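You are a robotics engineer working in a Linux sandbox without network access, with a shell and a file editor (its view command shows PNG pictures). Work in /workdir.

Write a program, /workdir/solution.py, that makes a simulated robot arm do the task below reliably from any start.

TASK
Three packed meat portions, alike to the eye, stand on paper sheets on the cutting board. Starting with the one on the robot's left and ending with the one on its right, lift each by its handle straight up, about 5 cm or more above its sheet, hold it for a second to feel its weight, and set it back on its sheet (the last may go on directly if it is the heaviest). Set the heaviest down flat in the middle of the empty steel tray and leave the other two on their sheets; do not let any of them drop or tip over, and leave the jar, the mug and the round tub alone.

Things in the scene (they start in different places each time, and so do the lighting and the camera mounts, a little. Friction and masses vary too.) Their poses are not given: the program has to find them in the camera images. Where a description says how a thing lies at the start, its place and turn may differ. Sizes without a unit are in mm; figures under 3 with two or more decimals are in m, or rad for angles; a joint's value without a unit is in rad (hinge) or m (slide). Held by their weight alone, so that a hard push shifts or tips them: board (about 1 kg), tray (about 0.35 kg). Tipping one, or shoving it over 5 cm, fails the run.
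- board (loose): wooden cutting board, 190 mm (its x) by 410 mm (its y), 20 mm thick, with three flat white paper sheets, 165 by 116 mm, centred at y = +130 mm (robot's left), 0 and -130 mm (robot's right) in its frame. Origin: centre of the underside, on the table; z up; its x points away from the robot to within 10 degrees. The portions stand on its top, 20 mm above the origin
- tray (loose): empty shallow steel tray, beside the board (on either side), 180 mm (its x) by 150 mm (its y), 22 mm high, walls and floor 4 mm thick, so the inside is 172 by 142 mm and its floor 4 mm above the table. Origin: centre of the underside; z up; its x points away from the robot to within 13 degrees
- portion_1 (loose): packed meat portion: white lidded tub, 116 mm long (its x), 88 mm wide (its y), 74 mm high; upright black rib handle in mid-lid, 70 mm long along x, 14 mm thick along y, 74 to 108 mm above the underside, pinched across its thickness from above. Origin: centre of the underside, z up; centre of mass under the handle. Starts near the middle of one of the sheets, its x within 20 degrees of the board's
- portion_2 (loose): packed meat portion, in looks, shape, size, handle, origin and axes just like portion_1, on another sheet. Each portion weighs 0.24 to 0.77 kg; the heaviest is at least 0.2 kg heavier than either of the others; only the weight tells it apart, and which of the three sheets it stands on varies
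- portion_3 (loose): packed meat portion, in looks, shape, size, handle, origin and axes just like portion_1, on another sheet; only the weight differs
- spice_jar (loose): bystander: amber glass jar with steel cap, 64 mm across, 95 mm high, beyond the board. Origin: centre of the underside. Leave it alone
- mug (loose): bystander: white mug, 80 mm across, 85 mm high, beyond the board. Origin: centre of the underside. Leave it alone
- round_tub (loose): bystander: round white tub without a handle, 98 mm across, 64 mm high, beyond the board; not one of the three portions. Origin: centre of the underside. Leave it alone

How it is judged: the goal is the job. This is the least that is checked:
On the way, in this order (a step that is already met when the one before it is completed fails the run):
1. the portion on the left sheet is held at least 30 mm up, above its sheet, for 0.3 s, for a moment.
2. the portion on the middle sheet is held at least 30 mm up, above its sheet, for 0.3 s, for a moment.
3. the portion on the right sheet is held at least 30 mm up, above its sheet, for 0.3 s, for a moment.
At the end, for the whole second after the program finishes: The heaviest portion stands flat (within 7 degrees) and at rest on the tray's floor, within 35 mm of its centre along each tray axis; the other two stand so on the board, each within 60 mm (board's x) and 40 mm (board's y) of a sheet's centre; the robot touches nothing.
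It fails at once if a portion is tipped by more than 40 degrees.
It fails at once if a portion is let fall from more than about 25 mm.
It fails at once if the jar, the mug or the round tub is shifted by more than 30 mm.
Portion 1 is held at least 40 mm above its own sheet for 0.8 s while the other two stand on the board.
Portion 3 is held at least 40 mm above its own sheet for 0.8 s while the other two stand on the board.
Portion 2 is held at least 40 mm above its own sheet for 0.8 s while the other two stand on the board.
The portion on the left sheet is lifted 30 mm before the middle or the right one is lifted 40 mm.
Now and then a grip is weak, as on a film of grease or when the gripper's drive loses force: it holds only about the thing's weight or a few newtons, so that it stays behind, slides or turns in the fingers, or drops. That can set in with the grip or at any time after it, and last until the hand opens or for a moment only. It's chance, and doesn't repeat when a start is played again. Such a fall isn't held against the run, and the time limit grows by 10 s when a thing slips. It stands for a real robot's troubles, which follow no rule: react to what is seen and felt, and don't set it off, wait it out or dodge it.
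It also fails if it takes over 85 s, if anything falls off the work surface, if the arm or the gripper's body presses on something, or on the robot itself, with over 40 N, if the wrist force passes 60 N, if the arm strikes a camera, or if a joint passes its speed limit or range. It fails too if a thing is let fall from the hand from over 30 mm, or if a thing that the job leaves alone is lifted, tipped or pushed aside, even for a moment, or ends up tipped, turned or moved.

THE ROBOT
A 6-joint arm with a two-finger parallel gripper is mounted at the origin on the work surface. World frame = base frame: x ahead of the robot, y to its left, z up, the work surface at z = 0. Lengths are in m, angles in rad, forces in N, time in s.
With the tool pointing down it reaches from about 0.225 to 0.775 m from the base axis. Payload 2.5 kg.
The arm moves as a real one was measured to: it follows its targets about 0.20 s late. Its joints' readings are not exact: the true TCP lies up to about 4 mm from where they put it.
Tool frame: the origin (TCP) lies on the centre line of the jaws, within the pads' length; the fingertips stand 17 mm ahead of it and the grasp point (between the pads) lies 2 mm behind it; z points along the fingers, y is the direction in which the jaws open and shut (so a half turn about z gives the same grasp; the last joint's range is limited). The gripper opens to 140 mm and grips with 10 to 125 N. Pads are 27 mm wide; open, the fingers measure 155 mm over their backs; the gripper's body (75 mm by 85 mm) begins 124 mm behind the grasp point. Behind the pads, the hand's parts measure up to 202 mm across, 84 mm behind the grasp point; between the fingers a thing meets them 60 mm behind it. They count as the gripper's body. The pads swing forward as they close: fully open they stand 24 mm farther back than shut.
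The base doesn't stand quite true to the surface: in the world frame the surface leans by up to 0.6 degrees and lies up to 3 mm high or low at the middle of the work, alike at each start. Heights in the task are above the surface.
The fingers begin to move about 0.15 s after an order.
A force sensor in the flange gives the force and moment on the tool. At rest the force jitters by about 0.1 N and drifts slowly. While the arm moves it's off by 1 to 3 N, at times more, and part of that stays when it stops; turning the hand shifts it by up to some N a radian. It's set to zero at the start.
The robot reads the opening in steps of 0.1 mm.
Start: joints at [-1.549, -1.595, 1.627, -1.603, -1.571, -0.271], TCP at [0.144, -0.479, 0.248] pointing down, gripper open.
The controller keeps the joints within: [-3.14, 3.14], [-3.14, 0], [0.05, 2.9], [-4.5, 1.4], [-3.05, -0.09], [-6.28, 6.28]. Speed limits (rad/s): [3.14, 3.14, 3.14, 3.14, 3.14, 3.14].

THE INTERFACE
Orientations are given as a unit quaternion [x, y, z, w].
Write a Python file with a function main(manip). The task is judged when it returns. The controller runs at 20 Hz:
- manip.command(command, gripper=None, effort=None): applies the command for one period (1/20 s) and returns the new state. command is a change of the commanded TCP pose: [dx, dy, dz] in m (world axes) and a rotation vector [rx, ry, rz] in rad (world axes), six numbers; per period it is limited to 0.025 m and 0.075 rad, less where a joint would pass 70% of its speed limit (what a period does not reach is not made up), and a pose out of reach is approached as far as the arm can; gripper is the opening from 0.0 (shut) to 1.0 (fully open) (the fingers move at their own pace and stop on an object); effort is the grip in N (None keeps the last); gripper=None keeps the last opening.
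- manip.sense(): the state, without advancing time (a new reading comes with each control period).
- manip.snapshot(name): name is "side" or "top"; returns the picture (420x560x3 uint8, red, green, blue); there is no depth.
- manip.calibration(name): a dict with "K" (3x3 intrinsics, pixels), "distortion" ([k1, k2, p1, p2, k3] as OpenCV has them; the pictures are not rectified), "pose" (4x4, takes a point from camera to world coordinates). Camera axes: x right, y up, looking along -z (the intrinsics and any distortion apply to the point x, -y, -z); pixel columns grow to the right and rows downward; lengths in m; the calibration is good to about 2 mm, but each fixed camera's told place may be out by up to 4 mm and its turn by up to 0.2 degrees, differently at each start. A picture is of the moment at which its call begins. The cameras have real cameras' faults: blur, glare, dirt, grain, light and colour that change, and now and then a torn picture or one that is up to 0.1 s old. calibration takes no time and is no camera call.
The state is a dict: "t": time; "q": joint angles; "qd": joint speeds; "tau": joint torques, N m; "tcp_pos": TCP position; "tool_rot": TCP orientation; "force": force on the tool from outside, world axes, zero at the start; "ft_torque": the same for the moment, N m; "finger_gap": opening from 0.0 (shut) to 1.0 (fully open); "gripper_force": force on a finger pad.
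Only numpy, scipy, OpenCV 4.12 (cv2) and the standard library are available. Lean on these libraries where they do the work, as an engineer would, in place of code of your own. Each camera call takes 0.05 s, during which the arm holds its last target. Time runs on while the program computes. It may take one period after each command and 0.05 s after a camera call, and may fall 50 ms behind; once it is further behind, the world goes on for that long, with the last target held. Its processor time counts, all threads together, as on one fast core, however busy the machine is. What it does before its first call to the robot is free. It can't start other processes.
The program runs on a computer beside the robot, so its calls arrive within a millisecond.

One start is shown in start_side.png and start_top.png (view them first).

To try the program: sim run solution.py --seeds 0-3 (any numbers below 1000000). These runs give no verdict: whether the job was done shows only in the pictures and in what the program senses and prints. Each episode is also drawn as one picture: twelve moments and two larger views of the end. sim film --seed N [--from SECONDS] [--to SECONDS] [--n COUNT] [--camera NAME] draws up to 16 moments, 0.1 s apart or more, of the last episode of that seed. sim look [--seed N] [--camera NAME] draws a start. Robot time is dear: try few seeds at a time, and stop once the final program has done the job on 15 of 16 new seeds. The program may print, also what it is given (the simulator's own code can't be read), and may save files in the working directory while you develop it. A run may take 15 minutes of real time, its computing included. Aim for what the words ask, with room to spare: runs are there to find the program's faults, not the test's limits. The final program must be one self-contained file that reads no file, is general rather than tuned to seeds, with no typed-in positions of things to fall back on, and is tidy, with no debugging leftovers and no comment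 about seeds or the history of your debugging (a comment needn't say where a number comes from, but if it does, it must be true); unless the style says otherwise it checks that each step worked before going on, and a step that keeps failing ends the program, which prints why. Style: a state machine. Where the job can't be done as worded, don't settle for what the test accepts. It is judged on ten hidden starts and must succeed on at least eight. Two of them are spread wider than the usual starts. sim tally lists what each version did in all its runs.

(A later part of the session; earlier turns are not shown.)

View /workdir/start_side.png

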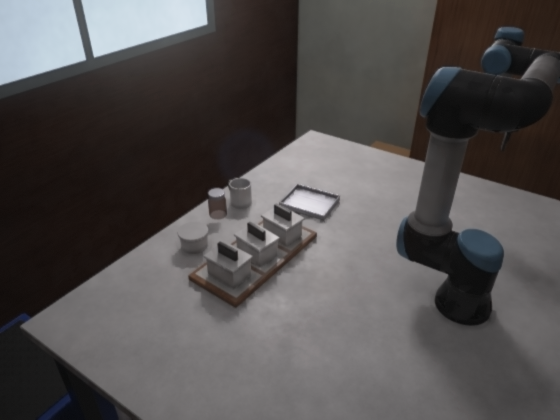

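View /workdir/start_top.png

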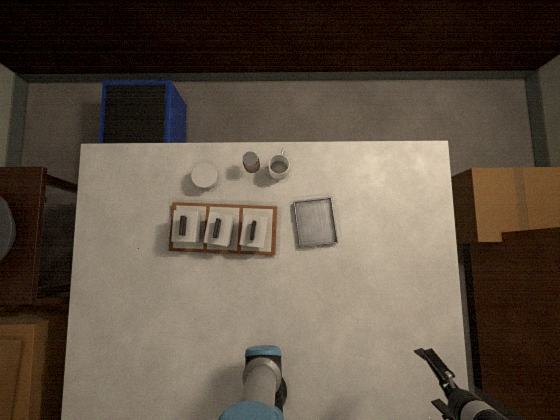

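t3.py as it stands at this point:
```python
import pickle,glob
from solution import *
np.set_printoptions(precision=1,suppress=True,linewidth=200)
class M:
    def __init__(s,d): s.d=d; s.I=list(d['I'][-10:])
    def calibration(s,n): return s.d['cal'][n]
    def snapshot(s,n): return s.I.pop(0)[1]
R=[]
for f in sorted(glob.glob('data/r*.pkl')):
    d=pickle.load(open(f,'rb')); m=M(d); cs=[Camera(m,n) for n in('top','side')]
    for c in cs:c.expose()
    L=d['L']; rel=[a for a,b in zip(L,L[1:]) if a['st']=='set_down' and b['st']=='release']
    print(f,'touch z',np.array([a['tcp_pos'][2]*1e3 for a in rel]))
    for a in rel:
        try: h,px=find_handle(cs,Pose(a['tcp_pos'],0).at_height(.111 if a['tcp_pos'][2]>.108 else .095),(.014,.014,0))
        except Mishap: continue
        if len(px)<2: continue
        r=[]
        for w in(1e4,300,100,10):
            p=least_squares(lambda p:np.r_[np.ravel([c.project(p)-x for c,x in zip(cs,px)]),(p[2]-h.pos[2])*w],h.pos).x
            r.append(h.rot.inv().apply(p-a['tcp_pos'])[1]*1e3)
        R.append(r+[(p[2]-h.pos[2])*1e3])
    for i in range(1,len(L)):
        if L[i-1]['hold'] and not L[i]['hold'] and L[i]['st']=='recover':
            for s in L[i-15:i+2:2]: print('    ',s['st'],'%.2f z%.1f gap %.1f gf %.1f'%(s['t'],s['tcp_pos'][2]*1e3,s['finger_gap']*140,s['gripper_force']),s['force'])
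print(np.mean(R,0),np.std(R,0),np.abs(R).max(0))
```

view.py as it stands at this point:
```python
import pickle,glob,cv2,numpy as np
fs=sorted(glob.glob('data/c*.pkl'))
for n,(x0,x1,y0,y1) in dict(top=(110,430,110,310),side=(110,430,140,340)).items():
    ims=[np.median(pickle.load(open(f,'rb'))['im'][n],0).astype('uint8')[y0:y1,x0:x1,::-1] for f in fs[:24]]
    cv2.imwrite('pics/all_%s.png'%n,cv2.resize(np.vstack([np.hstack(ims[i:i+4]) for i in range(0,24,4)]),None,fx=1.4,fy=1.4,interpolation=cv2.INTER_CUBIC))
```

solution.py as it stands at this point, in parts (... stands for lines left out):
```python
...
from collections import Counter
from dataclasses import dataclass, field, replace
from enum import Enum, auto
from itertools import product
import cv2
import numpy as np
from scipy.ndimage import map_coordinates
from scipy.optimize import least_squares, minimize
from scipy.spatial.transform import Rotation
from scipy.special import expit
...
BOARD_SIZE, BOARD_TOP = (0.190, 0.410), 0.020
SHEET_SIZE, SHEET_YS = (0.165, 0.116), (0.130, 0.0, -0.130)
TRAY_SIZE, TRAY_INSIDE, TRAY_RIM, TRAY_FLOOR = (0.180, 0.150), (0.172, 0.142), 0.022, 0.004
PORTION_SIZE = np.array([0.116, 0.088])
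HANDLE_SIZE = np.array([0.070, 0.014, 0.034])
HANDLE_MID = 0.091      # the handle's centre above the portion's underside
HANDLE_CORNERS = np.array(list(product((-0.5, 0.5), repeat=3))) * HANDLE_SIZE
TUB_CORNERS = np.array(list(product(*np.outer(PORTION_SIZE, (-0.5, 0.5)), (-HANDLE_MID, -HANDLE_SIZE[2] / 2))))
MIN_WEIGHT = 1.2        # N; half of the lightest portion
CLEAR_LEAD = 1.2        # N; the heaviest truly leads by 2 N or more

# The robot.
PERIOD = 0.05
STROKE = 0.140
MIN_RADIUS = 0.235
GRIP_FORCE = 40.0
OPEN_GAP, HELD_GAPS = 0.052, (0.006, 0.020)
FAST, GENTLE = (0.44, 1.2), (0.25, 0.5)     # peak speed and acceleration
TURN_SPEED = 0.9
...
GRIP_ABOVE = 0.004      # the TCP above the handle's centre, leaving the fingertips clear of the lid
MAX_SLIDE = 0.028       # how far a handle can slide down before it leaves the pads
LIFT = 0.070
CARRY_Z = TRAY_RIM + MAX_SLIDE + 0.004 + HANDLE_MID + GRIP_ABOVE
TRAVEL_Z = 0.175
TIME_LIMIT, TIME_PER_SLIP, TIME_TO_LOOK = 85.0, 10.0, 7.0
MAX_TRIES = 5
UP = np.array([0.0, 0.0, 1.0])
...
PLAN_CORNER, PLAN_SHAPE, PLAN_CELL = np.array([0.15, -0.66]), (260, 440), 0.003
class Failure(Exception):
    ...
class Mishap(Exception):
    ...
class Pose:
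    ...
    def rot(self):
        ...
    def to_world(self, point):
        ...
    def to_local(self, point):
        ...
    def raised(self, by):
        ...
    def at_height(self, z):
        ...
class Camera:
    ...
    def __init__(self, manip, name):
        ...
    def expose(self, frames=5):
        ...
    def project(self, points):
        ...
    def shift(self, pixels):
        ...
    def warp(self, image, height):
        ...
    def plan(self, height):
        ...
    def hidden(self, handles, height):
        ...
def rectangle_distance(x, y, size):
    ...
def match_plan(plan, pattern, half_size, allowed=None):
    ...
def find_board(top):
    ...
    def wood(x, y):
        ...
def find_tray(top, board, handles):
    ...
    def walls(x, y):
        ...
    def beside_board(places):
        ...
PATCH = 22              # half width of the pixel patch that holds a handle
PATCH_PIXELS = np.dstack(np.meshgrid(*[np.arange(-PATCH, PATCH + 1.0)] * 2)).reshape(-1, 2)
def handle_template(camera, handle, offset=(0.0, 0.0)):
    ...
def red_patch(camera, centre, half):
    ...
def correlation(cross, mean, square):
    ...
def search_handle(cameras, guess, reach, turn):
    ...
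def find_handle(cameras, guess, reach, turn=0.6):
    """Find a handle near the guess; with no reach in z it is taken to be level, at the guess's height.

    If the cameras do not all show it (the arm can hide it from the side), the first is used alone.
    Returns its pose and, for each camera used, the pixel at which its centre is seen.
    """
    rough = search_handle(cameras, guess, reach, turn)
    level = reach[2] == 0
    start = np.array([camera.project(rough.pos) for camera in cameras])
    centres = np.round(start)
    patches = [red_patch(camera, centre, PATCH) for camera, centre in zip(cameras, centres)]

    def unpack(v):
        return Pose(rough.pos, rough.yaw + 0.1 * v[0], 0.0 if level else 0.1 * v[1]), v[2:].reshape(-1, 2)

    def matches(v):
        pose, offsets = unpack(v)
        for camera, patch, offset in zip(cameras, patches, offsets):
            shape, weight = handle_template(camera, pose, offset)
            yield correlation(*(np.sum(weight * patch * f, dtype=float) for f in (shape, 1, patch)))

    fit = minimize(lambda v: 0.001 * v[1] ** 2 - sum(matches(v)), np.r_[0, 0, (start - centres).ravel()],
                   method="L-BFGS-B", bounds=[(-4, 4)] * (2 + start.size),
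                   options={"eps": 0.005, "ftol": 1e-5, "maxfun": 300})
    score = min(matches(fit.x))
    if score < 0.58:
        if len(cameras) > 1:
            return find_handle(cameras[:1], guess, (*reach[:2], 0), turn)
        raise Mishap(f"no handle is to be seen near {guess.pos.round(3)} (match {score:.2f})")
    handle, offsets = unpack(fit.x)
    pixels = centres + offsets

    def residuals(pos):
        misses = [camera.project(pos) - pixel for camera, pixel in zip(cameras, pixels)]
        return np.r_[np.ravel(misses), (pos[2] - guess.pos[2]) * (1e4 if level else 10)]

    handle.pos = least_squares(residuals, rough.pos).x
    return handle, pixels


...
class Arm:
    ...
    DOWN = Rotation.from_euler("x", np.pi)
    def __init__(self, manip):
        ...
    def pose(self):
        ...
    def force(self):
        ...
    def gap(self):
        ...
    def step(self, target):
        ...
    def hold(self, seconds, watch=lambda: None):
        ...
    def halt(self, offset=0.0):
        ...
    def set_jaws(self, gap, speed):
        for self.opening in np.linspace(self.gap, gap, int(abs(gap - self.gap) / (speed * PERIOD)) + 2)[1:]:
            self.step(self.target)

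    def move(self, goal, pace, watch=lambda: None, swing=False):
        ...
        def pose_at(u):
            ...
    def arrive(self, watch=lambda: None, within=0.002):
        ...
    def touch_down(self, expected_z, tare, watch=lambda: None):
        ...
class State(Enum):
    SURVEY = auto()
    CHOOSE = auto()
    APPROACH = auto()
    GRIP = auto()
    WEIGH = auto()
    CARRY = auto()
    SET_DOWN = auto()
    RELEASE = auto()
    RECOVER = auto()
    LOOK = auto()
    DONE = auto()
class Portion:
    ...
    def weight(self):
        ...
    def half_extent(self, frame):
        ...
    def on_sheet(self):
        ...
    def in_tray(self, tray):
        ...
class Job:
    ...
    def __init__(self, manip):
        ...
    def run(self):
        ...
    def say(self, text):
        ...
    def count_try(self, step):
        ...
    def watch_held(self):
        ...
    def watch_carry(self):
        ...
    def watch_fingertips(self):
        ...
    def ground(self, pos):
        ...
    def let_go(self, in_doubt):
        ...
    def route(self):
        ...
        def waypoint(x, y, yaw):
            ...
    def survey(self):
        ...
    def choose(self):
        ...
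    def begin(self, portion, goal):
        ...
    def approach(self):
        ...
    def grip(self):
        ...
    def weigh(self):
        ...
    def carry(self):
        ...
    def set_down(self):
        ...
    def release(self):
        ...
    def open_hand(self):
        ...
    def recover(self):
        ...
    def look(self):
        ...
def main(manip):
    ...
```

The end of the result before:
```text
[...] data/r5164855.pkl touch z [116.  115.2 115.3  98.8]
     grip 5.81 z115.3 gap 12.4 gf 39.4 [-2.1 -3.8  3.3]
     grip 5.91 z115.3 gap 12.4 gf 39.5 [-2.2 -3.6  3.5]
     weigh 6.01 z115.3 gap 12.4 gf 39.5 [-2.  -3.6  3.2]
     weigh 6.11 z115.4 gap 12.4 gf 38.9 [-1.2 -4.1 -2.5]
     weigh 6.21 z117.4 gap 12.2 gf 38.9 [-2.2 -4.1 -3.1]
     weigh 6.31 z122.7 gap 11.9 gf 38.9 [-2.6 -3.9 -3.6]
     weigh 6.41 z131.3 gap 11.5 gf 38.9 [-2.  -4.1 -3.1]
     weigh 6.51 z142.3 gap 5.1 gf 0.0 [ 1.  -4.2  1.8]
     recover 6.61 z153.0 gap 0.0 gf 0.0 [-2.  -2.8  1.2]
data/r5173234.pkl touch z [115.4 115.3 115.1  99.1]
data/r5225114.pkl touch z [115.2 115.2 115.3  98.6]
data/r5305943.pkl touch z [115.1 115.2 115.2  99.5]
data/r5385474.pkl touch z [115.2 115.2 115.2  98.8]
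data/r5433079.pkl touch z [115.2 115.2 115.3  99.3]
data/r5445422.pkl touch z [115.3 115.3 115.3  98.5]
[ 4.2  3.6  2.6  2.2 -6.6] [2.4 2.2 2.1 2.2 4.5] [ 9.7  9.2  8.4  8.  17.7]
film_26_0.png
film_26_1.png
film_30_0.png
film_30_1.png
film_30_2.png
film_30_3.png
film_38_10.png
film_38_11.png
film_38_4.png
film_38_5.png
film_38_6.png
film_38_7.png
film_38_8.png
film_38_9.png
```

```bash
cd /workdir; python3 - <<'E'
s=open('solution.py').read()
s=s.replace('(1e4 if level else 10)','(100 if level else 10)')
s=s.replace('''    return handle, pixels
''','''    return handle.at_height(guess.pos[2]) if level else handle, pixels
''')
open('solution.py','w').write(s)
import pickle,numpy as np
np.set_printoptions(precision=1,suppress=True,linewidth=200)
for f,a,b in(('5076274',16.5,22),('5147048',7,13)):
  for s in pickle.load(open('data/r%s.pkl'%f,'rb'))['L'][::4]:
    if a<s['t']<b: print(s['st'],'%.2f z%.1f gap %.1f gf %.1f'%(s['t'],s['tcp_pos'][2]*1e3,s['finger_gap']*140,s['gripper_force']),s['force'])
E
cat > t4.py <<'E'
import pickle,glob,copy
from solution import *
rng=np.random.default_rng(0)
class M:
    def __init__(s,d,e): s.d=d; s.i=0; s.e=e
    def calibration(s,n):
        c=copy.deepcopy(s.d['cal'][n]); c['pose'][:3,3]+=rng.uniform(-1,1,3)*s.e*(n=='side'); return c
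    def snapshot(s,n): s.i+=1; return s.d['im'][n][s.i%7]
    def sense(s): return s.d['s']
for f in sorted(glob.glob('data/c*.pkl')):
    d=pickle.load(open(f,'rb')); R=[]
    for e in [0]+[.009]*5:
        j=Job(M(d,e)); j.survey(); R.append([[*p.handle.pos[:2]*1e3,np.degrees(p.handle.yaw)] for p in j.portions])
    R=np.array(R); print(abs(R-R[0]).max((0,1)).round(1),end=' ')
E
python3 t4.py
```

```bash
cd /workdir; cat > inj.py <<'E'

# test harness: opens the jaws once during the carry, to exercise the recovery
K=[0,None]
def inject(c,g,e):
    j=J[0]
    if K[1] is None: K[1]=MODES[int(abs(j.arm.manip.calibration('top')['pose'][0,3])*1e7)]
    if K[0]==0 and j.holding:
        p=j.arm.pose.pos; b=j.board.to_local(p); dt=rectangle_distance(*j.tray.to_local(p)[:2],TRAY_SIZE)
        if (ST[0]=='carry' and dict(edge=b[0]<-.09,lane=b[0]<-.14 and abs(b[1])<.1,rim=dt<.02,rim2=dt<-.02,hold=False)[K[1]]) or (K[1]=='hold' and p[2]>.184):
            K[0]=1; print('   INJECT',K[1],j.arm.state['t'])
    if 0<K[0]<5: K[0]+=1; g=.17
    return c,g,e
MODES={5225114:'rim',5076274:'edge',5173234:'lane',5305943:'rim2',5083012:'hold',5048186:'rim'}
E
python3 mkdev.py inj.py; cp dev.py droptest.py; sim run droptest.py --seeds 0,1,2,3,4,7
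```

```text
grip 16.68 z115.2 gap 21.0 gf 0.0 [1.8 6.9 0.4]
grip 16.88 z115.4 gap 12.4 gf 39.5 [1.2 5.5 3.8]
grip 17.08 z115.4 gap 12.4 gf 39.5 [1.1 5.6 4. ]
weigh 17.28 z115.5 gap 12.4 gf 38.9 [ 2.9  5.3 -2.5]
weigh 17.48 z122.6 gap 11.9 gf 41.4 [ 3.   6.2 -9. ]
weigh 17.68 z141.6 gap 11.9 gf 41.4 [ 1.5  6.6 -7.9]
weigh 17.88 z164.8 gap 11.9 gf 41.4 [ 2.7  6.8 -6.8]
weigh 18.08 z179.8 gap 11.9 gf 41.4 [ 2.3  6.6 -7.2]
weigh 18.28 z183.6 gap 11.9 gf 41.4 [ 2.2  6.4 -7.3]
weigh 18.48 z184.1 gap 11.9 gf 41.4 [ 1.9  6.3 -7.6]
weigh 18.68 z184.2 gap 11.9 gf 41.4 [ 2.1  6.4 -7.6]
weigh 18.88 z184.2 gap 11.9 gf 41.4 [ 2.   6.3 -7.7]
weigh 19.08 z184.2 gap 11.9 gf 41.4 [ 2.   6.3 -7.5]
weigh 19.28 z184.2 gap 11.9 gf 41.4 [ 1.9  6.3 -7.7]
set_down 19.48 z184.2 gap 11.9 gf 41.4 [ 2.1  6.1 -7.8]
set_down 19.68 z181.7 gap 11.9 gf 41.4 [ 1.1  6.2 -6.5]
set_down 19.88 z168.7 gap 11.9 gf 41.4 [ 2.2  6.5 -6.7]
set_down 20.08 z151.8 gap 11.9 gf 41.4 [ 1.4  6.8 -7.4]
set_down 20.28 z143.1 gap 11.9 gf 41.4 [ 1.8  6.7 -7.3]
set_down 20.48 z139.1 gap 11.9 gf 41.4 [ 2.2  6.4 -7.3]
set_down 20.68 z135.7 gap 11.9 gf 41.4 [ 1.9  6.1 -6.4]
set_down 20.88 z132.5 gap 11.9 gf 41.4 [ 1.7  6.1 -7.2]
set_down 21.08 z129.3 gap 11.9 gf 41.4 [ 1.9  6.2 -7. ]
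set_down 21.28 z126.1 gap 11.9 gf 41.4 [ 2.3  6.7 -7.2]
set_down 21.48 z122.9 gap 11.9 gf 41.4 [ 1.8  6.7 -7. ]
set_down 21.68 z121.4 gap 11.9 gf 43.4 [-2.5  9.2 13. ]
set_down 21.88 z121.5 gap 11.9 gf 42.4 [3.2 6.4 3.5]
grip 7.12 z115.0 gap 52.0 gf 0.0 [2.7 1.4 0.4]
grip 7.32 z115.0 gap 41.7 gf 0.0 [2.4 1.5 0.5]
grip 7.52 z115.0 gap 27.9 gf 0.0 [2.5 1.3 0.7]
grip 7.72 z115.1 gap 14.0 gf 1.2 [2.6 1.4 0.7]
grip 7.92 z115.2 gap 12.4 gf 39.7 [2.1 1.1 3.1]
weigh 8.12 z115.2 gap 12.4 gf 39.7 [2.  1.  3.3]
weigh 8.32 z117.2 gap 12.4 gf 39.2 [ 2.6  0.7 -3.1]
weigh 8.52 z131.2 gap 12.4 gf 39.2 [ 2.6  0.6 -4. ]
weigh 8.72 z154.0 gap 12.4 gf 39.2 [ 2.2  1.5 -3.2]
weigh 8.92 z174.4 gap 12.4 gf 39.2 [ 2.4  0.5 -2.1]
weigh 9.12 z183.0 gap 12.4 gf 39.2 [ 2.3  0.6 -2.7]
weigh 9.32 z184.5 gap 12.4 gf 39.2 [ 2.5  1.1 -2.8]
weigh 9.52 z184.7 gap 12.4 gf 39.2 [ 2.7  1.3 -2.7]
weigh 9.72 z184.7 gap 12.4 gf 39.2 [ 2.5  1.3 -2.7]
weigh 9.92 z184.7 gap 12.4 gf 39.2 [ 2.5  1.2 -2.8]
weigh 10.12 z184.7 gap 12.4 gf 39.2 [ 2.5  1.2 -2.7]
weigh 10.32 z184.7 gap 12.4 gf 39.2 [ 2.6  1.3 -2.7]
set_down 10.52 z183.6 gap 12.4 gf 39.1 [ 2.8  1.5 -2.4]
set_down 10.72 z173.3 gap 11.8 gf 46.4 [ 2.5  1.1 -2.3]
set_down 10.92 z156.0 gap 11.8 gf 46.4 [ 2.4  1.1 -3. ]
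set_down 11.12 z145.0 gap 11.8 gf 46.4 [ 2.5  1.2 -2.8]
set_down 11.32 z140.4 gap 11.8 gf 46.4 [ 2.7  1.  -2. ]
set_down 11.52 z137.0 gap 11.8 gf 46.4 [ 2.8  1.1 -2.2]
set_down 11.72 z133.8 gap 11.8 gf 46.4 [ 2.8  0.9 -1.9]
set_down 11.92 z130.6 gap 11.8 gf 46.4 [ 2.6  1.2 -2.1]
set_down 12.12 z127.4 gap 11.8 gf 46.4 [ 2.8  1.5 -1.9]
set_down 12.32 z124.2 gap 11.8 gf 46.4 [ 2.8  1.1 -2.4]
set_down 12.52 z121.0 gap 11.8 gf 46.4 [ 2.3  1.2 -2.3]
set_down 12.72 z120.1 gap 11.8 gf 47.4 [0.7 1.  7.6]
set_down 12.92 z120.2 gap 11.8 gf 46.9 [3.1 1.3 1.8]
[4.7 3.7 0.4] [2.5 2.2 0. ] [6.5 3.  0.1] [1.9 2.5 0. ] [6.2 3.5 0.3] [3.5 5.  0.5] [2.6 1.9 0.4] [3.4 3.8 0.3] [4.9 4.3 0.4] [4.6 2.  0.6] [4.2 4.8 0.6] [3.5 2.5 0.1] [3.7 2.  0.6] [4.9 4.5 0.4] [3.2 2.3 0.3] [3.1 3.3 0.2] [3.6 3.6 0.2] [3.3 4.1 0.1] [4.7 2.9 0.3] [4.4 2.8 1.2] [2.4 1.6 0.2] [6.5 3.8 0.2] [4.5 2.  0.4] [3.7 3.6 0.2]
```

```text
seed 0: ran (63.31 s, 1.01 s of it while the program computed)
  peaks (forces smoothed over 0.04 s; joint_speed as a share of its limit): {'wrist_N': 10.57, 'joint_speed': 0.27}
  printed:
       tray 0.73 [ 0.48  -0.183  0.   ] 0.08
     13.8 s  the left portion weighs 4.61 N
     24.5 s  the middle portion weighs 4.35 N
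     35.2 s  the right portion weighs 7.77 N
       INJECT rim 40.8667
     41.3 s  CARRY: the right portion slipped out of the fingers
       tray 0.57 [ 0.48  -0.183  0.   ] 0.08
       seen [[6.0, 5.0, 0.0], [-11.0, 3.0, 0.0], ('T', [-138.0, 29.0, 104.0], [-0.0, -15.0])]
       tray 0.72 [ 0.48  -0.183  0.   ] 0.08
       seen [[6.0, 5.0, 0.0], [-11.0, 3.0, 0.0], ('T', [-1.0, 3.0, 96.0], [-2.0, 2.0])]
     61.2 s  done: the right portion is in the tray
       log 5225114 min gf 0.0 peak set_down 23.4667 [-13.  -4.  11.]
seed 1: ran (66.37 s, 1.02 s of it while the program computed)
  peaks (forces smoothed over 0.04 s; joint_speed as a share of its limit): {'wrist_N': 17.4, 'joint_speed': 0.24}
  printed:
       tray 0.81 [0.579 0.195 0.   ] -0.03
     12.1 s  the left portion weighs 3.25 N
     22.8 s  the middle portion weighs 8.08 N
     33.1 s  the right portion weighs 4.27 N
       INJECT edge 39.5667
     40.0 s  CARRY: the middle portion slipped out of the fingers
       tray 0.81 [0.579 0.195 0.   ] -0.03
       seen [[-9.0, 10.0, 0.0], ('T', [-171.0, -410.0, 92.0], [-7.0, 2.0]), [-3.0, 4.0, 0.0]]
       tray 0.67 [0.576 0.195 0.   ] -0.05
       seen [[-9.0, 10.0, 0.0], ('T', [3.0, 6.0, 94.0], [-0.0, 1.0]), [-3.0, 4.0, 0.0]]
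     64.3 s  done: the middle portion is in the tray
       log 5076274 min gf 0.0 peak set_down 10.9667 [-3.  9. 18.]
seed 2: ran (71.6 s, 1.15 s of it while the program computed)
  peaks (forces smoothed over 0.04 s; joint_speed as a share of its limit): {'wrist_N': 10.13, 'joint_speed': 0.27}
  printed:
       tray 0.75 [ 0.606 -0.18   0.   ] -0.18
     14.2 s  the left portion weighs 7.65 N
     24.9 s  the middle portion weighs 4.45 N
     35.5 s  the right portion weighs 4.16 N
       INJECT lane 43.4083
     43.9 s  CARRY: the left portion slipped out of the fingers
       tray 0.76 [ 0.606 -0.18   0.   ] -0.18
       seen [('T', [-256.0, 375.0, 90.0], [13.0, 2.0]), [6.0, 3.0, 0.0], [8.0, 4.0, 0.0]]
       tray 0.80 [ 0.606 -0.18   0.   ] -0.18
       seen [('T', [4.0, 5.0, 96.0], [1.0, -3.0]), [6.0, 3.0, 0.0], [8.0, 4.0, 0.0]]
     69.5 s  done: the left portion is in the tray
       log 5173234 min gf 0.0 peak set_down 34.4083 [-4.  3. 10.]
seed 3: ran (68.48 s, 1.02 s of it while the program computed)
  peaks (forces smoothed over 0.04 s; joint_speed as a share of its limit): {'wrist_N': 9.13, 'joint_speed': 0.26}
  printed:
       tray 0.74 [0.531 0.174 0.   ] -0.16
     12.4 s  the left portion weighs 3.81 N
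     23.1 s  the middle portion weighs 4.33 N
     33.8 s  the right portion weighs 7.84 N
       INJECT rim2 43.8083
     44.3 s  SET_DOWN: the right portion slipped out of the fingers
       tray 0.67 [0.534 0.174 0.   ] -0.16
       seen [[-6.0, -5.0, 0.0], [3.0, -0.0, 0.0], ('T', [-26.0, -6.0, 93.0], [-5.0, 2.0])]
       tray 0.74 [0.534 0.174 0.   ] -0.16
       seen [[-6.0, -5.0, 0.0], [3.0, -0.0, 0.0], ('T', [2.0, -1.0, 93.0], [-0.0, 0.0])]
     66.4 s  done: the right portion is in the tray
       log 5305943 min gf 0.0 peak carry 40.6583 [ -5.   0. -13.]
seed 4: ran (65.81 s, 1.11 s of it while the program computed)
  peaks (forces smoothed over 0.04 s; joint_speed as a share of its limit): {'wrist_N': 9.39, 'joint_speed': 0.24}
  printed:
       tray 0.86 [ 0.549 -0.156  0.   ] -0.13
       INJECT hold 9.575
     10.0 s  WEIGH: the left portion slipped out of the fingers
       tray 0.86 [ 0.549 -0.156  0.   ] -0.13
       seen [[-5.0, -14.0, 0.0], [7.0, 10.0, 0.0], [10.0, 1.0, 0.0]]
     29.0 s  the left portion weighs 4.40 N
     39.6 s  the middle portion weighs 4.31 N
     50.2 s  the right portion weighs 8.36 N
       tray 0.85 [ 0.549 -0.156  0.   ] -0.13
       seen [[-5.0, -10.0, 0.0], [8.0, 14.0, 0.0], ('T', [0.0, 6.0, 98.0], [-1.0, -0.0])]
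     63.7 s  done: the right portion is in the tray
       log 5083012 min gf 0.0 peak carry 54.2 [ 5. -1. -9.]
seed 7: ran (68.63 s, 1.23 s of it while the program computed)
  peaks (forces smoothed over 0.04 s; joint_speed as a share of its limit): {'wrist_N': 12.19, 'joint_speed': 0.32}
  printed:
       tray 0.80 [0.444 0.255 0.   ] 0.13
     12.4 s  the left portion weighs 3.73 N
     23.1 s  the middle portion weighs 3.07 N
     33.8 s  the right portion weighs 7.74 N
       INJECT rim 43.65
     44.1 s  CARRY: the right portion slipped out of the fingers
       tray 0.58 [0.444 0.255 0.   ] 0.13
       seen [[2.0, 0.0, 0.0], [1.0, 3.0, 0.0], ('T', [-29.0, 18.0, 102.0], [-11.0, 11.0])]
       tray 0.80 [0.441 0.258 0.   ] 0.1
       seen [[2.0, 0.0, 0.0], [1.0, 3.0, 0.0], ('T', [5.0, -2.0, 93.0], [1.0, 0.0])]
     66.4 s  done: the right portion is in the tray
       log 5048186 min gf 0.0 peak set_down 11.4 [-7.  3. 12.]
seed 0 drawn, picture: /workdir/pics/film_44_0.png
seed 1 drawn, picture: /workdir/pics/film_44_1.png
seed 2 drawn, picture: /workdir/pics/film_44_2.png
seed 3 drawn, picture: /workdir/pics/film_44_3.png
seed 4 drawn, picture: /workdir/pics/film_44_4.png
seed 7 drawn, picture: /workdir/pics/film_44_7.png
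6 run
```

View /workdir/pics/film_44_7.png

```bash
cd /workdir; python3 - <<'E'
s=open('solution.py').read()
s=s.replace('''        for self.opening in np.linspace(self.gap, gap, int(abs(gap - self.gap) / (speed * PERIOD)) + 2)[1:]:
''','''        periods = int(abs(gap - self.gap) / (speed * PERIOD)) + 1
        for opening in np.linspace(self.gap, gap, periods + 1)[1:]:
            self.opening = opening
''')
s=s.replace("# N; half of the lightest portion","# N; about half the least that a portion weighs").replace("truly leads by 2 N or more","truly leads by about 2 N or more")
s=s.replace("    return handle.at_height(guess.pos[2]) if level else handle, pixels\n","    if level:\n        handle = handle.at_height(guess.pos[2])\n    return handle, pixels\n")
open('solution.py','w').write(s)
E
cat >> inj.py <<'E'
MODES={5271846:'edge',5380133:'lane',5305943:'none',5048186:'none'}
_inj=inject
def inject(c,g,e):
    global MIN_RADIUS,BOARD_SIZE
    k=int(abs(J[0].arm.manip.calibration('top')['pose'][0,3])*1e7)
    if k==5305943: MIN_RADIUS=.6
    if k==5048186: BOARD_SIZE=(.235,.41)
    return (c,g,e) if MODES[k]=='none' else _inj(c,g,e)
_fh=find_handle
def find_handle(c,*a,**k):
    if len(c)==1: print('   TOP ONLY')
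    return _fh(c,*a,**k)
E
python3 mkdev.py inj.py; cp dev.py droptest.py; sim run droptest.py --seeds 3,7,12,14; python3 -c "
import pickle,numpy as np
L=pickle.load(open('data/r5048186.pkl','rb'))['L']; print(min(np.hypot(*s['tcp_pos'][:2]) for s in L),np.min([s['q'] for s in L],0),np.max([s['q'] for s in L],0))"
```

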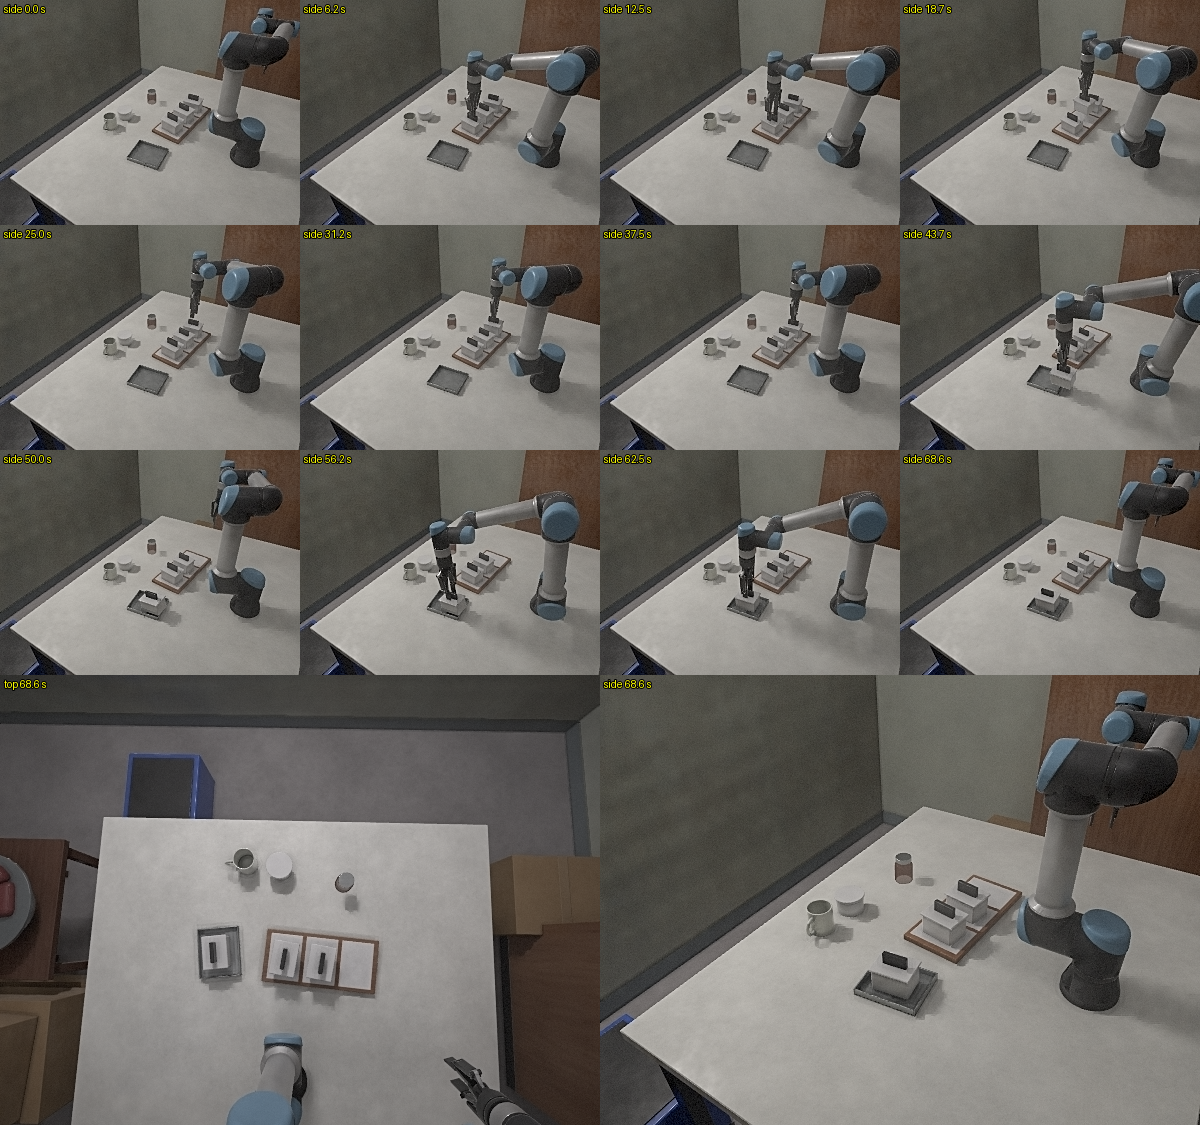

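```text
seed 3: ran (53.13 s, 0.57 s of it while the program computed)
  peaks (forces smoothed over 0.04 s; joint_speed as a share of its limit): {'wrist_N': 9.12, 'joint_speed': 0.25}
  printed:
       tray 0.74 [0.531 0.174 0.   ] -0.16
     12.3 s  the left portion weighs 3.78 N
     23.0 s  the middle portion weighs 4.38 N
     33.7 s  the right portion weighs 7.92 N
       tray 0.75 [0.534 0.174 0.   ] -0.16
       seen [[-6.0, -5.0, 0.0], [3.0, -0.0, 0.0], ('T', [-4.0, -1.0, 93.0], [-0.0, 1.0])]
     51.1 s  done: the right portion is in the tray
       log 5305943 min gf 38.8 peak set_down 11.2333 [-5.  1.  9.]
seed 7: ran (53.99 s, 0.59 s of it while the program computed)
  peaks (forces smoothed over 0.04 s; joint_speed as a share of its limit): {'wrist_N': 12.76, 'joint_speed': 0.35}
  printed:
       tray 0.80 [0.444 0.255 0.   ] 0.13
     12.4 s  the left portion weighs 3.71 N
     23.0 s  the middle portion weighs 3.08 N
     33.7 s  the right portion weighs 7.73 N
       tray 0.79 [0.444 0.255 0.   ] 0.13
       seen [[2.0, 0.0, 0.0], [1.0, 3.0, 0.0], ('T', [-2.0, 1.0, 93.0], [-1.0, -0.0])]
     51.9 s  done: the right portion is in the tray
       log 5048186 min gf 38.8 peak set_down 32.6417 [-8.  5. 13.]
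seed 12: ran (49.46 s, 0.61 s of it while the program computed)
  peaks (forces smoothed over 0.04 s; joint_speed as a share of its limit): {'wrist_N': 15.92, 'joint_speed': 0.27}
  printed:
       tray 0.71 [0.432 0.096 0.   ] -0.13
     12.1 s  the left portion weighs 7.85 N
     22.1 s  the middle portion weighs 3.04 N
     32.8 s  the right portion weighs 4.55 N
       tray 0.76 [0.432 0.096 0.   ] -0.13
       seen [('T', [-1.0, 6.0, 95.0], [-2.0, 3.0]), [-2.0, 11.0, 0.0], [10.0, 13.0, 0.0]]
     47.4 s  done: the left portion is in the tray
       log 5271846 min gf 22.1 peak set_down 21.0667 [-2.  2. 16.]
seed 14: ran (66.77 s, 1.07 s of it while the program computed)
  peaks (forces smoothed over 0.04 s; joint_speed as a share of its limit): {'wrist_N': 12.24, 'joint_speed': 0.27}
  printed:
       tray 0.76 [0.438 0.069 0.   ] 0.08
     12.4 s  the left portion weighs 3.60 N
     23.1 s  the middle portion weighs 7.90 N
     33.8 s  the right portion weighs 4.43 N
       INJECT lane 40.5167
     41.0 s  CARRY: the middle portion slipped out of the fingers
       TOP ONLY
       tray 0.76 [0.438 0.069 0.   ] 0.08
       seen [[4.0, 10.0, 0.0], ('T', [-202.0, -397.0, 91.0], [-5.0, 0.0]), [6.0, 15.0, 0.0]]
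       tray 0.76 [0.438 0.069 0.   ] 0.08
       seen [[4.0, 10.0, 0.0], ('T', [-3.0, 8.0, 93.0], [-3.0, 5.0]), [6.0, 15.0, 0.0]]
     64.7 s  done: the middle portion is in the tray
       log 5380133 min gf 0.0 peak set_down 11.3667 [-3.  3. 12.]
seed 3 drawn, picture: /workdir/pics/film_48_3.png
seed 7 drawn, picture: /workdir/pics/film_48_7.png
seed 12 drawn, picture: /workdir/pics/film_48_12.png
seed 14 drawn, picture: /workdir/pics/film_48_14.png
4 run
0.24045814771403304 [-1.549296 -2.328036  1.6272   -1.993848 -1.570968 -1.30188 ] [ 0.431448 -1.484676  2.318364 -1.559976 -1.57068   0.357156]
```

```bash
cd /workdir; sed -n 1,200p solution.py; sim run solution.py --seeds 1000-1007
```

```text
"""Weigh three meat portions from left to right and put the heaviest in the tray.

    SURVEY -> CHOOSE -> APPROACH -> GRIP -> WEIGH or CARRY -> SET_DOWN -> RELEASE -> CHOOSE

CHOOSE goes through LOOK whenever a portion's place is in doubt, and once more before DONE.
A lost portion or an unexpected contact leads to RECOVER, and from there to LOOK.
"""
from collections import Counter
from dataclasses import dataclass, field, replace
from enum import Enum, auto
from itertools import product

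import cv2
import numpy as np
from scipy.ndimage import map_coordinates
from scipy.optimize import least_squares, minimize
from scipy.spatial.transform import Rotation
from scipy.special import expit

# The things (m).
BOARD_SIZE, BOARD_TOP = (0.190, 0.410), 0.020
SHEET_SIZE, SHEET_YS = (0.165, 0.116), (0.130, 0.0, -0.130)
TRAY_SIZE, TRAY_INSIDE, TRAY_RIM, TRAY_FLOOR = (0.180, 0.150), (0.172, 0.142), 0.022, 0.004
PORTION_SIZE = np.array([0.116, 0.088])
HANDLE_SIZE = np.array([0.070, 0.014, 0.034])
HANDLE_MID = 0.091      # the handle's centre above the portion's underside
HANDLE_CORNERS = np.array(list(product((-0.5, 0.5), repeat=3))) * HANDLE_SIZE
TUB_CORNERS = np.array(list(product(*np.outer(PORTION_SIZE, (-0.5, 0.5)), (-HANDLE_MID, -HANDLE_SIZE[2] / 2))))
MIN_WEIGHT = 1.2        # N; about half the least that a portion weighs
CLEAR_LEAD = 1.2        # N; the heaviest truly leads by about 2 N or more

# The robot.
PERIOD = 0.05
STROKE = 0.140
MIN_RADIUS = 0.235
GRIP_FORCE = 40.0
OPEN_GAP, HELD_GAPS = 0.052, (0.006, 0.020)
FAST, GENTLE = (0.44, 1.2), (0.25, 0.5)     # peak speed and acceleration
TURN_SPEED = 0.9

# The job.
GRIP_ABOVE = 0.004      # the TCP above the handle's centre, leaving the fingertips clear of the lid
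MAX_SLIDE = 0.028       # how far a handle can slide down before it leaves the pads
LIFT = 0.070
CARRY_Z = TRAY_RIM + MAX_SLIDE + 0.004 + HANDLE_MID + GRIP_ABOVE
TRAVEL_Z = 0.175
TIME_LIMIT, TIME_PER_SLIP, TIME_TO_LOOK = 85.0, 10.0, 7.0
MAX_TRIES = 5
UP = np.array([0.0, 0.0, 1.0])

# The plan view into which pictures are warped: rows along x, columns along y.
PLAN_CORNER, PLAN_SHAPE, PLAN_CELL = np.array([0.15, -0.66]), (260, 440), 0.003


class Failure(Exception):
    """The job cannot go on; the message says why."""


class Mishap(Exception):
    """A step went wrong in a way that another try may mend."""


@dataclass
class Pose:
    pos: np.ndarray
    yaw: float
    pitch: float = 0.0

    @property
    def rot(self):
        return Rotation.from_euler("ZY", [self.yaw, self.pitch])

    def to_world(self, point):
        return self.pos + self.rot.apply(point)

    def to_local(self, point):
        return self.rot.inv().apply(point - self.pos)

    def raised(self, by):
        return replace(self, pos=self.pos + by * UP)

    def at_height(self, z):
        return self.raised(z - self.pos[2])


# ---------------------------------------------------------------- vision

class Camera:
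    """A fixed camera and its latest picture."""

    def __init__(self, manip, name):
        calibration = manip.calibration(name)
        self.manip, self.name = manip, name
        self.K = np.array(calibration["K"])
        self.distortion = np.array(calibration["distortion"])
        self.P = self.K @ np.diag([1, -1, -1]) @ np.linalg.inv(calibration["pose"])[:3]
        self.picture = None

    def expose(self, frames=5):
        """Take the median of a few frames, against grain and torn pictures."""
        stack = np.sort([self.manip.snapshot(self.name) for _ in range(frames)], axis=0)
        self.picture = cv2.undistort(stack[frames // 2].astype(np.float32), self.K, self.distortion)

    def project(self, points):
        rays = points @ self.P[:, :3].T + self.P[:, 3]
        return rays[..., :2] / rays[..., 2:]

    def shift(self, pixels):
        """Correct the calibration by a small shift in the picture."""
        self.P[:2] += np.outer(pixels, self.P[2])

    def warp(self, image, height):
        """An image of this camera's, warped into the plan view of the level plane at this height."""
        plane = [[0, PLAN_CELL, PLAN_CORNER[0]], [PLAN_CELL, 0, PLAN_CORNER[1]],
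                 [0, 0, height], [0, 0, 1]]
        return cv2.warpPerspective(image, self.P @ plane, PLAN_SHAPE[::-1],
                                   flags=cv2.INTER_LINEAR | cv2.WARP_INVERSE_MAP,
                                   borderMode=cv2.BORDER_REPLICATE)

    def plan(self, height):
        """The plan view of the picture's logarithm, in which contrast is free of the exposure."""
        return self.warp(np.log(self.picture + 4), height)

    def hidden(self, handles, height):
        """The plan view's cells that are hidden by the portions with these handles."""
        mask = np.zeros(self.picture.shape[:2], np.uint8)
        for handle in handles:
            pixels = self.project(handle.to_world(TUB_CORNERS)).round().astype(np.int32)
            cv2.fillConvexPoly(mask, cv2.convexHull(pixels), 255)
        return self.warp(mask, height) > 0


def rectangle_distance(x, y, size):
    """Signed distance to the sides of a centred rectangle, negative inside."""
    return np.maximum(abs(x) - size[0] / 2, abs(y) - size[1] / 2)


def match_plan(plan, pattern, half_size, allowed=None):
    """The pose at which pattern(x, y) best correlates with the plan, and that correlation."""
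    rows, cols = np.ceil(np.array(half_size) / PLAN_CELL).astype(int)
    x, y = np.mgrid[-rows:rows + 1, -cols:cols + 1] * PLAN_CELL
    cells = np.dstack(np.mgrid[rows:PLAN_SHAPE[0] - rows, cols:PLAN_SHAPE[1] - cols]).reshape(-1, 2)
    places = np.c_[PLAN_CORNER + cells * PLAN_CELL, np.zeros(len(cells))]
    mask = allowed(places) if allowed else 1.0
    best, best_score = None, -np.inf
    for yaw in np.radians(np.arange(-21, 21.1, 1.5)):
        c, s = np.cos(yaw), np.sin(yaw)
        template = pattern(c * x + s * y, c * y - s * x).astype(np.float32)
        scores = mask * cv2.matchTemplate(plan, template, cv2.TM_CCOEFF_NORMED).ravel()
        if scores.max() > best_score:
            best, best_score = Pose(places[scores.argmax()], yaw), scores.max()
    return best, best_score


def find_board(top):
    """Find the board by the brown wood that shows around its three sheets."""
    def wood(x, y):
        sheets = np.min([rectangle_distance(x, y - at, SHEET_SIZE) for at in SHEET_YS], axis=0)
        return expit(-rectangle_distance(x, y, BOARD_SIZE) / 0.002) * expit(sheets / 0.002)

    plan = top.plan(BOARD_TOP)
    brown = plan[..., 0] - plan[..., 1:].mean(axis=2)
    board, score = match_plan(brown, wood, (0.15, 0.24))
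    if score < 0.45:
        raise Mishap(f"the board is not to be seen (match {score:.2f})")
    return board


def find_tray(top, board, handles):
    """Find the tray, beside the board, by the dark line of its walls."""
    def walls(x, y):
        return np.exp(-0.5 * ((rectangle_distance(x, y, TRAY_SIZE) + 0.003) / 0.005) ** 2)

    def beside_board(places):
        x, y, _ = abs(board.to_local(places)).T
        return (x < 0.2) & (y > 0.26) & (y < 0.52)

    disc = cv2.getStructuringElement(cv2.MORPH_ELLIPSE, (5, 5))
    grey = top.plan(TRAY_RIM / 2).mean(axis=2)
    shown = ~top.hidden(handles, TRAY_RIM / 2)
    dark_lines = shown * np.tanh((cv2.dilate(shown * grey, disc) - grey) / 0.6)
    tray, score = match_plan(dark_lines, walls, (0.115, 0.105), beside_board)
    if score < 0.35:
        raise Mishap(f"the tray is not to be seen (match {score:.2f})")
    return tray


PATCH = 22              # half width of the pixel patch that holds a handle
PATCH_PIXELS = np.dstack(np.meshgrid(*[np.arange(-PATCH, PATCH + 1.0)] * 2)).reshape(-1, 2)


def handle_template(camera, handle, offset=(0.0, 0.0)):
    """The handle's dark outline on light ground, and the weight of each pixel near it."""
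    corners = camera.project(handle.to_world(HANDLE_CORNERS)) - camera.project(handle.pos) + offset
    hull = cv2.convexHull(corners.astype(np.float32))[:, 0]
    normals = (np.roll(hull, -1, axis=0) - hull)[:, ::-1] * [1, -1]
    normals /= np.linalg.norm(normals, axis=1, keepdims=True)
    distance = (normals @ PATCH_PIXELS.T - (normals * hull).sum(axis=1, keepdims=True)).max(axis=0)
    distance = distance.reshape(2 * PATCH + 1, -1).astype(np.float32)
    weight = expit((2.5 - distance) / 0.5)
seed 1000: ran (51.35 s, 0.55 s of it while the program computed)
  peaks (forces smoothed over 0.04 s; joint_speed as a share of its limit): {'wrist_N': 10.03, 'joint_speed': 0.29}
  printed:
     12.6 s  the left portion weighs 7.33 N
     23.3 s  the middle portion weighs 4.53 N
     34.0 s  the right portion weighs 4.18 N
     49.3 s  done: the left portion is in the tray
seed 1001: ran (65.01 s, 1.11 s of it while the program computed)
  peaks (forces smoothed over 0.04 s; joint_speed as a share of its limit): {'wrist_N': 11.57, 'joint_speed': 0.27}
  printed:
     13.4 s  the left portion weighs 3.87 N
     24.0 s  the middle portion weighs 7.57 N
     34.2 s  the right portion weighs 3.57 N
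     38.7 s  the grip is weak: gripping anew
     40.9 s  CARRY: the middle portion slipped out of the fingers
     62.9 s  done: the middle portion is in the tray
seed 1002: ran (53.68 s, 0.78 s of it while the program computed)
  peaks (forces smoothed over 0.04 s; joint_speed as a share of its limit): {'wrist_N': 14.33, 'joint_speed': 0.27}
  printed:
     12.6 s  the left portion weighs 3.81 N
     22.9 s  the middle portion weighs 4.46 N
     33.6 s  the right portion weighs 7.20 N
     51.6 s  done: the right portion is in the tray
seed 1003: ran (53.46 s, 0.76 s of it while the program computed)
  peaks (forces smoothed over 0.04 s; joint_speed as a share of its limit): {'wrist_N': 28.04, 'joint_speed': 0.27}
  printed:
     12.8 s  the left portion weighs 3.50 N
     23.4 s  the middle portion weighs 7.11 N
     34.1 s  the right portion weighs 4.25 N
     51.4 s  done: the middle portion is in the tray
seed 1004: ran (51.13 s, 0.57 s of it while the program computed)
  peaks (forces smoothed over 0.04 s; joint_speed as a share of its limit): {'wrist_N': 13.27, 'joint_speed': 0.3}
  printed:
     13.9 s  the left portion weighs 4.45 N
     24.6 s  the middle portion weighs 3.02 N
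     35.2 s  the right portion weighs 7.81 N
     49.1 s  done: the right portion is in the tray
seed 1005: ran (51.24 s, 0.64 s of it while the program computed)
  peaks (forces smoothed over 0.04 s; joint_speed as a share of its limit): {'wrist_N': 13.59, 'joint_speed': 0.25}
  printed:
     14.1 s  the left portion weighs 2.89 N
     24.7 s  the middle portion weighs 3.86 N
     35.4 s  the right portion weighs 7.98 N
     49.1 s  done: the right portion is in the tray
seed 1006: ran (52.14 s, 0.54 s of it while the program computed)
  peaks (forces smoothed over 0.04 s; joint_speed as a share of its limit): {'wrist_N': 9.76, 'joint_speed': 0.27}
  printed:
     11.9 s  the left portion weighs 3.97 N
     22.6 s  the middle portion weighs 3.36 N
     33.3 s  the right portion weighs 7.80 N
     50.1 s  done: the right portion is in the tray
seed 1007: ran (52.73 s, 0.63 s of it while the program computed)
  peaks (forces smoothed over 0.04 s; joint_speed as a share of its limit): {'wrist_N': 14.02, 'joint_speed': 0.27}
  printed:
     12.4 s  the left portion weighs 4.14 N
     23.1 s  the middle portion weighs 7.93 N
     33.8 s  the right portion weighs 4.68 N
     50.7 s  done: the middle portion is in the tray
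seed 1000 drawn, picture: /workdir/pics/film_56_1000.png
seed 1001 drawn, picture: /workdir/pics/film_56_1001.png
seed 1002 drawn, picture: /workdir/pics/film_56_1002.png
seed 1003 drawn, picture: /workdir/pics/film_56_1003.png
seed 1004 drawn, picture: /workdir/pics/film_56_1004.png
seed 1005 drawn, picture: /workdir/pics/film_56_1005.png
seed 1006 drawn, picture: /workdir/pics/film_56_1006.png
seed 1007 drawn, picture: /workdir/pics/film_56_1007.png
8 run
```

```bash
cd /workdir; sim run solution.py --seeds 1008-1015 | grep -v drawn; sim tally; sim film --seed 1003 --from 5 --to 48 --n 16 --camera side; python3 -c "
import cv2,glob,numpy as np
T=[]
for s in range(1000,1016):
    im=cv2.imread(glob.glob('pics/film_*_%d.png'%s)[0] if s!=1003 else 'pics/film_56_1003.png')[790:1040,90:510].copy(); cv2.putText(im,str(s),(5,240),0,.6,(0,255,255),2); T.append(im)
cv2.imwrite('pics/ends.png',np.vstack([np.hstack(T[i:i+4]) for i in range(0,16,4)]))"
```

View /workdir/pics/ends.png

```text
seed 1008: ran (50.98 s, 0.63 s of it while the program computed)
  peaks (forces smoothed over 0.04 s; joint_speed as a share of its limit): {'wrist_N': 12.29, 'joint_speed': 0.27}
  printed:
     12.5 s  the left portion weighs 8.08 N
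     23.2 s  the middle portion weighs 3.48 N
     33.8 s  the right portion weighs 3.28 N
     48.9 s  done: the left portion is in the tray
seed 1009: ran (51.47 s, 0.72 s of it while the program computed)
  peaks (forces smoothed over 0.04 s; joint_speed as a share of its limit): {'wrist_N': 11.2, 'joint_speed': 0.28}
  printed:
     14.0 s  the left portion weighs 4.91 N
     24.7 s  the middle portion weighs 4.81 N
     35.3 s  the right portion weighs 7.75 N
     49.3 s  done: the right portion is in the tray
seed 1010: ran (53.56 s, 0.56 s of it while the program computed)
  peaks (forces smoothed over 0.04 s; joint_speed as a share of its limit): {'wrist_N': 19.89, 'joint_speed': 0.26}
  printed:
     12.5 s  the left portion weighs 3.56 N
     23.1 s  the middle portion weighs 7.57 N
     33.8 s  the right portion weighs 3.92 N
     51.5 s  done: the middle portion is in the tray
seed 1011: ran (62.44 s, 1.09 s of it while the program computed)
  peaks (forces smoothed over 0.04 s; joint_speed as a share of its limit): {'wrist_N': 10.69, 'joint_speed': 0.27}
  printed:
     12.2 s  the left portion weighs 5.22 N
     17.3 s  WEIGH: the middle portion slipped out of the fingers
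     32.0 s  the middle portion weighs 4.74 N
     42.7 s  the right portion weighs 8.14 N
     60.4 s  done: the right portion is in the tray
seed 1012: ran (53.93 s, 0.83 s of it while the program computed)
  peaks (forces smoothed over 0.04 s; joint_speed as a share of its limit): {'wrist_N': 9.61, 'joint_speed': 0.26}
  printed:
     13.5 s  the left portion weighs 3.46 N
     24.1 s  the middle portion weighs 8.12 N
     34.8 s  the right portion weighs 3.78 N
     51.8 s  done: the middle portion is in the tray
seed 1013: ran (55.55 s, 0.8 s of it while the program computed)
  peaks (forces smoothed over 0.04 s; joint_speed as a share of its limit): {'wrist_N': 13.88, 'joint_speed': 0.22}
  printed:
     14.4 s  the left portion weighs 7.43 N
     24.4 s  the middle portion weighs 3.64 N
     35.1 s  the right portion weighs 3.60 N
     53.5 s  done: the left portion is in the tray
seed 1014: ran (54.98 s, 0.72 s of it while the program computed)
  peaks (forces smoothed over 0.04 s; joint_speed as a share of its limit): {'wrist_N': 8.97, 'joint_speed': 0.24}
  printed:
     12.9 s  the left portion weighs 5.08 N
     23.5 s  the middle portion weighs 7.70 N
     34.2 s  the right portion weighs 5.12 N
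     52.9 s  done: the middle portion is in the tray
seed 1015: ran (62.2 s, 0.9 s of it while the program computed)
  peaks (forces smoothed over 0.04 s; joint_speed as a share of its limit): {'wrist_N': 12.79, 'joint_speed': 0.29}
  printed:
     12.3 s  the left portion weighs 4.42 N
     17.4 s  WEIGH: the middle portion slipped out of the fingers
     32.0 s  the middle portion weighs 8.33 N
     42.7 s  the right portion weighs 4.27 N
     60.2 s  done: the middle portion is in the tray
8 run
version 1, cap.py: 4 runs, on seeds 0-3; peak wrist force 0 N, highest fall 0 mm, largest shift of a thing to be left alone 0 mm
version 2, cap.py: 20 runs, on seeds 4-23; peak wrist force 0 N, highest fall 0 mm, largest shift of a thing to be left alone 0 mm
version 3, probe.py: 2 runs, on seeds 0-1; peak wrist force 38 N, highest fall 0 mm, largest shift of a thing to be left alone 0 mm
version 4, dev.py: 4 runs, on seeds 0-3; peak wrist force 13 N, highest fall 0 mm, largest shift of a thing to be left alone 0 mm
version 5, dev.py: 8 runs, on seeds 4-11; peak wrist force 13 N, highest fall 0 mm, largest shift of a thing to be left alone 0 mm
version 6, droptest.py: 6 runs, on seeds 0-4,7; peak wrist force 17 N, highest fall 48 mm, largest shift of a thing to be left alone 0 mm
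version 7, droptest.py: 4 runs, on seeds 3,7,12,14; peak wrist force 16 N, highest fall 33 mm, largest shift of a thing to be left alone 0 mm
version 8, solution.py as it stands: 16 runs, on seeds 1000-1015; peak wrist force 28 N, highest fall 0 mm, largest shift of a thing to be left alone 0 mm
picture: /workdir/pics/part_0_1003.png
```

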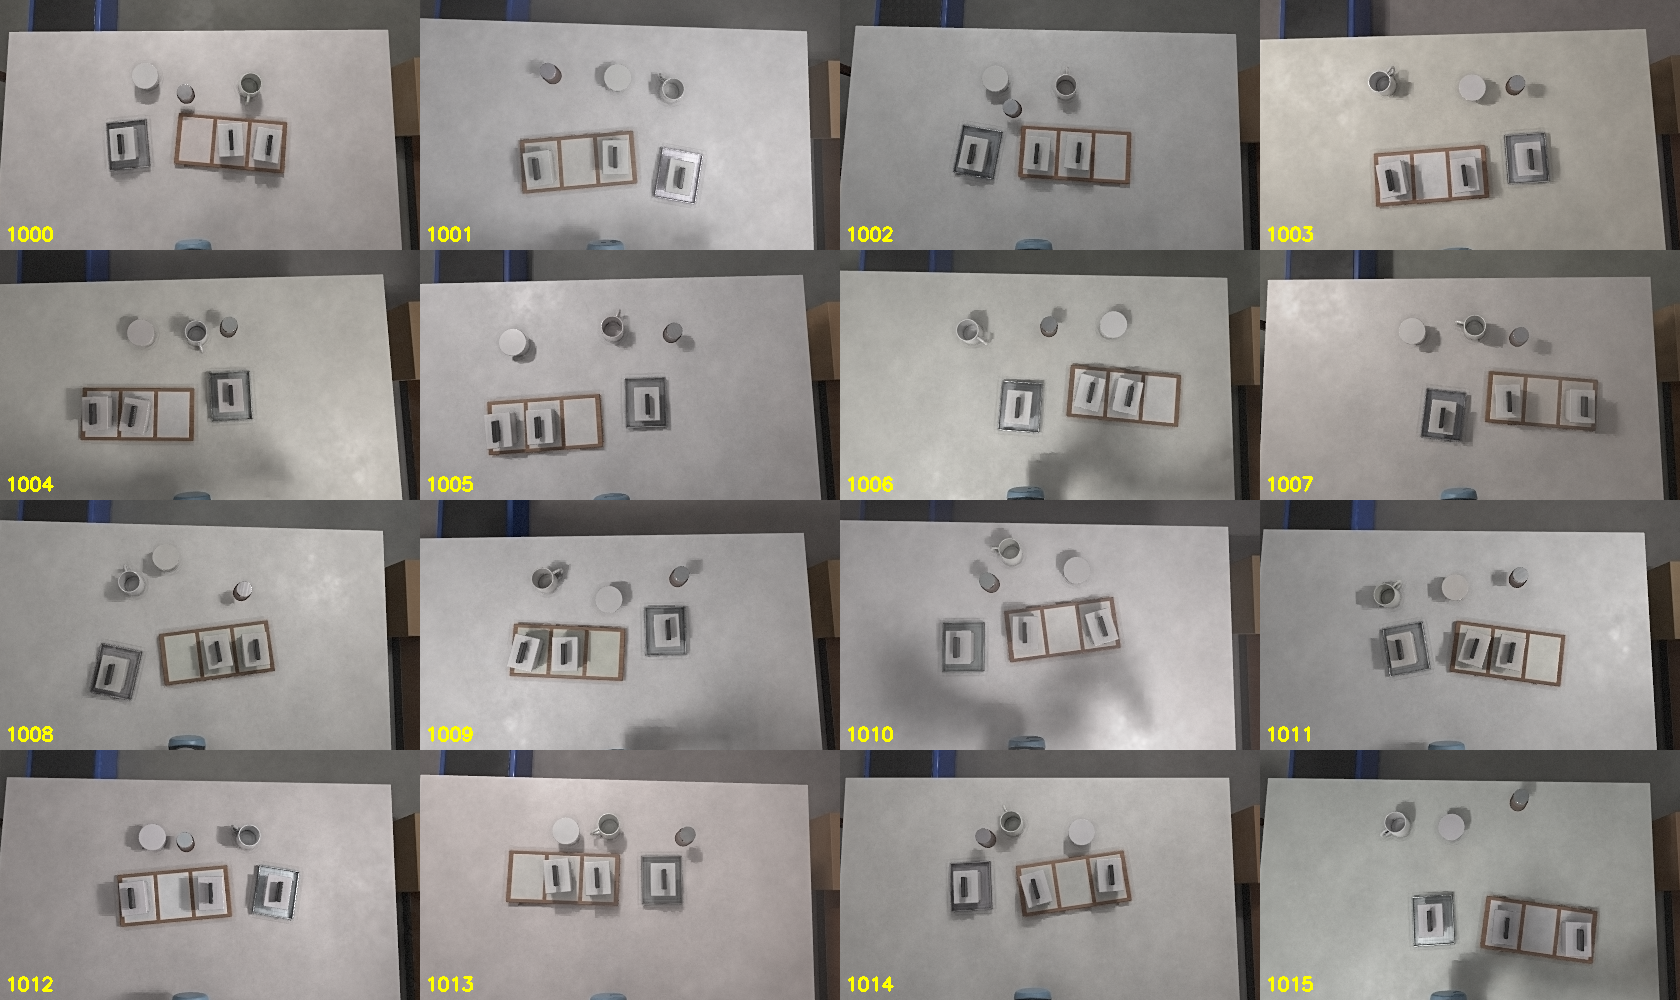

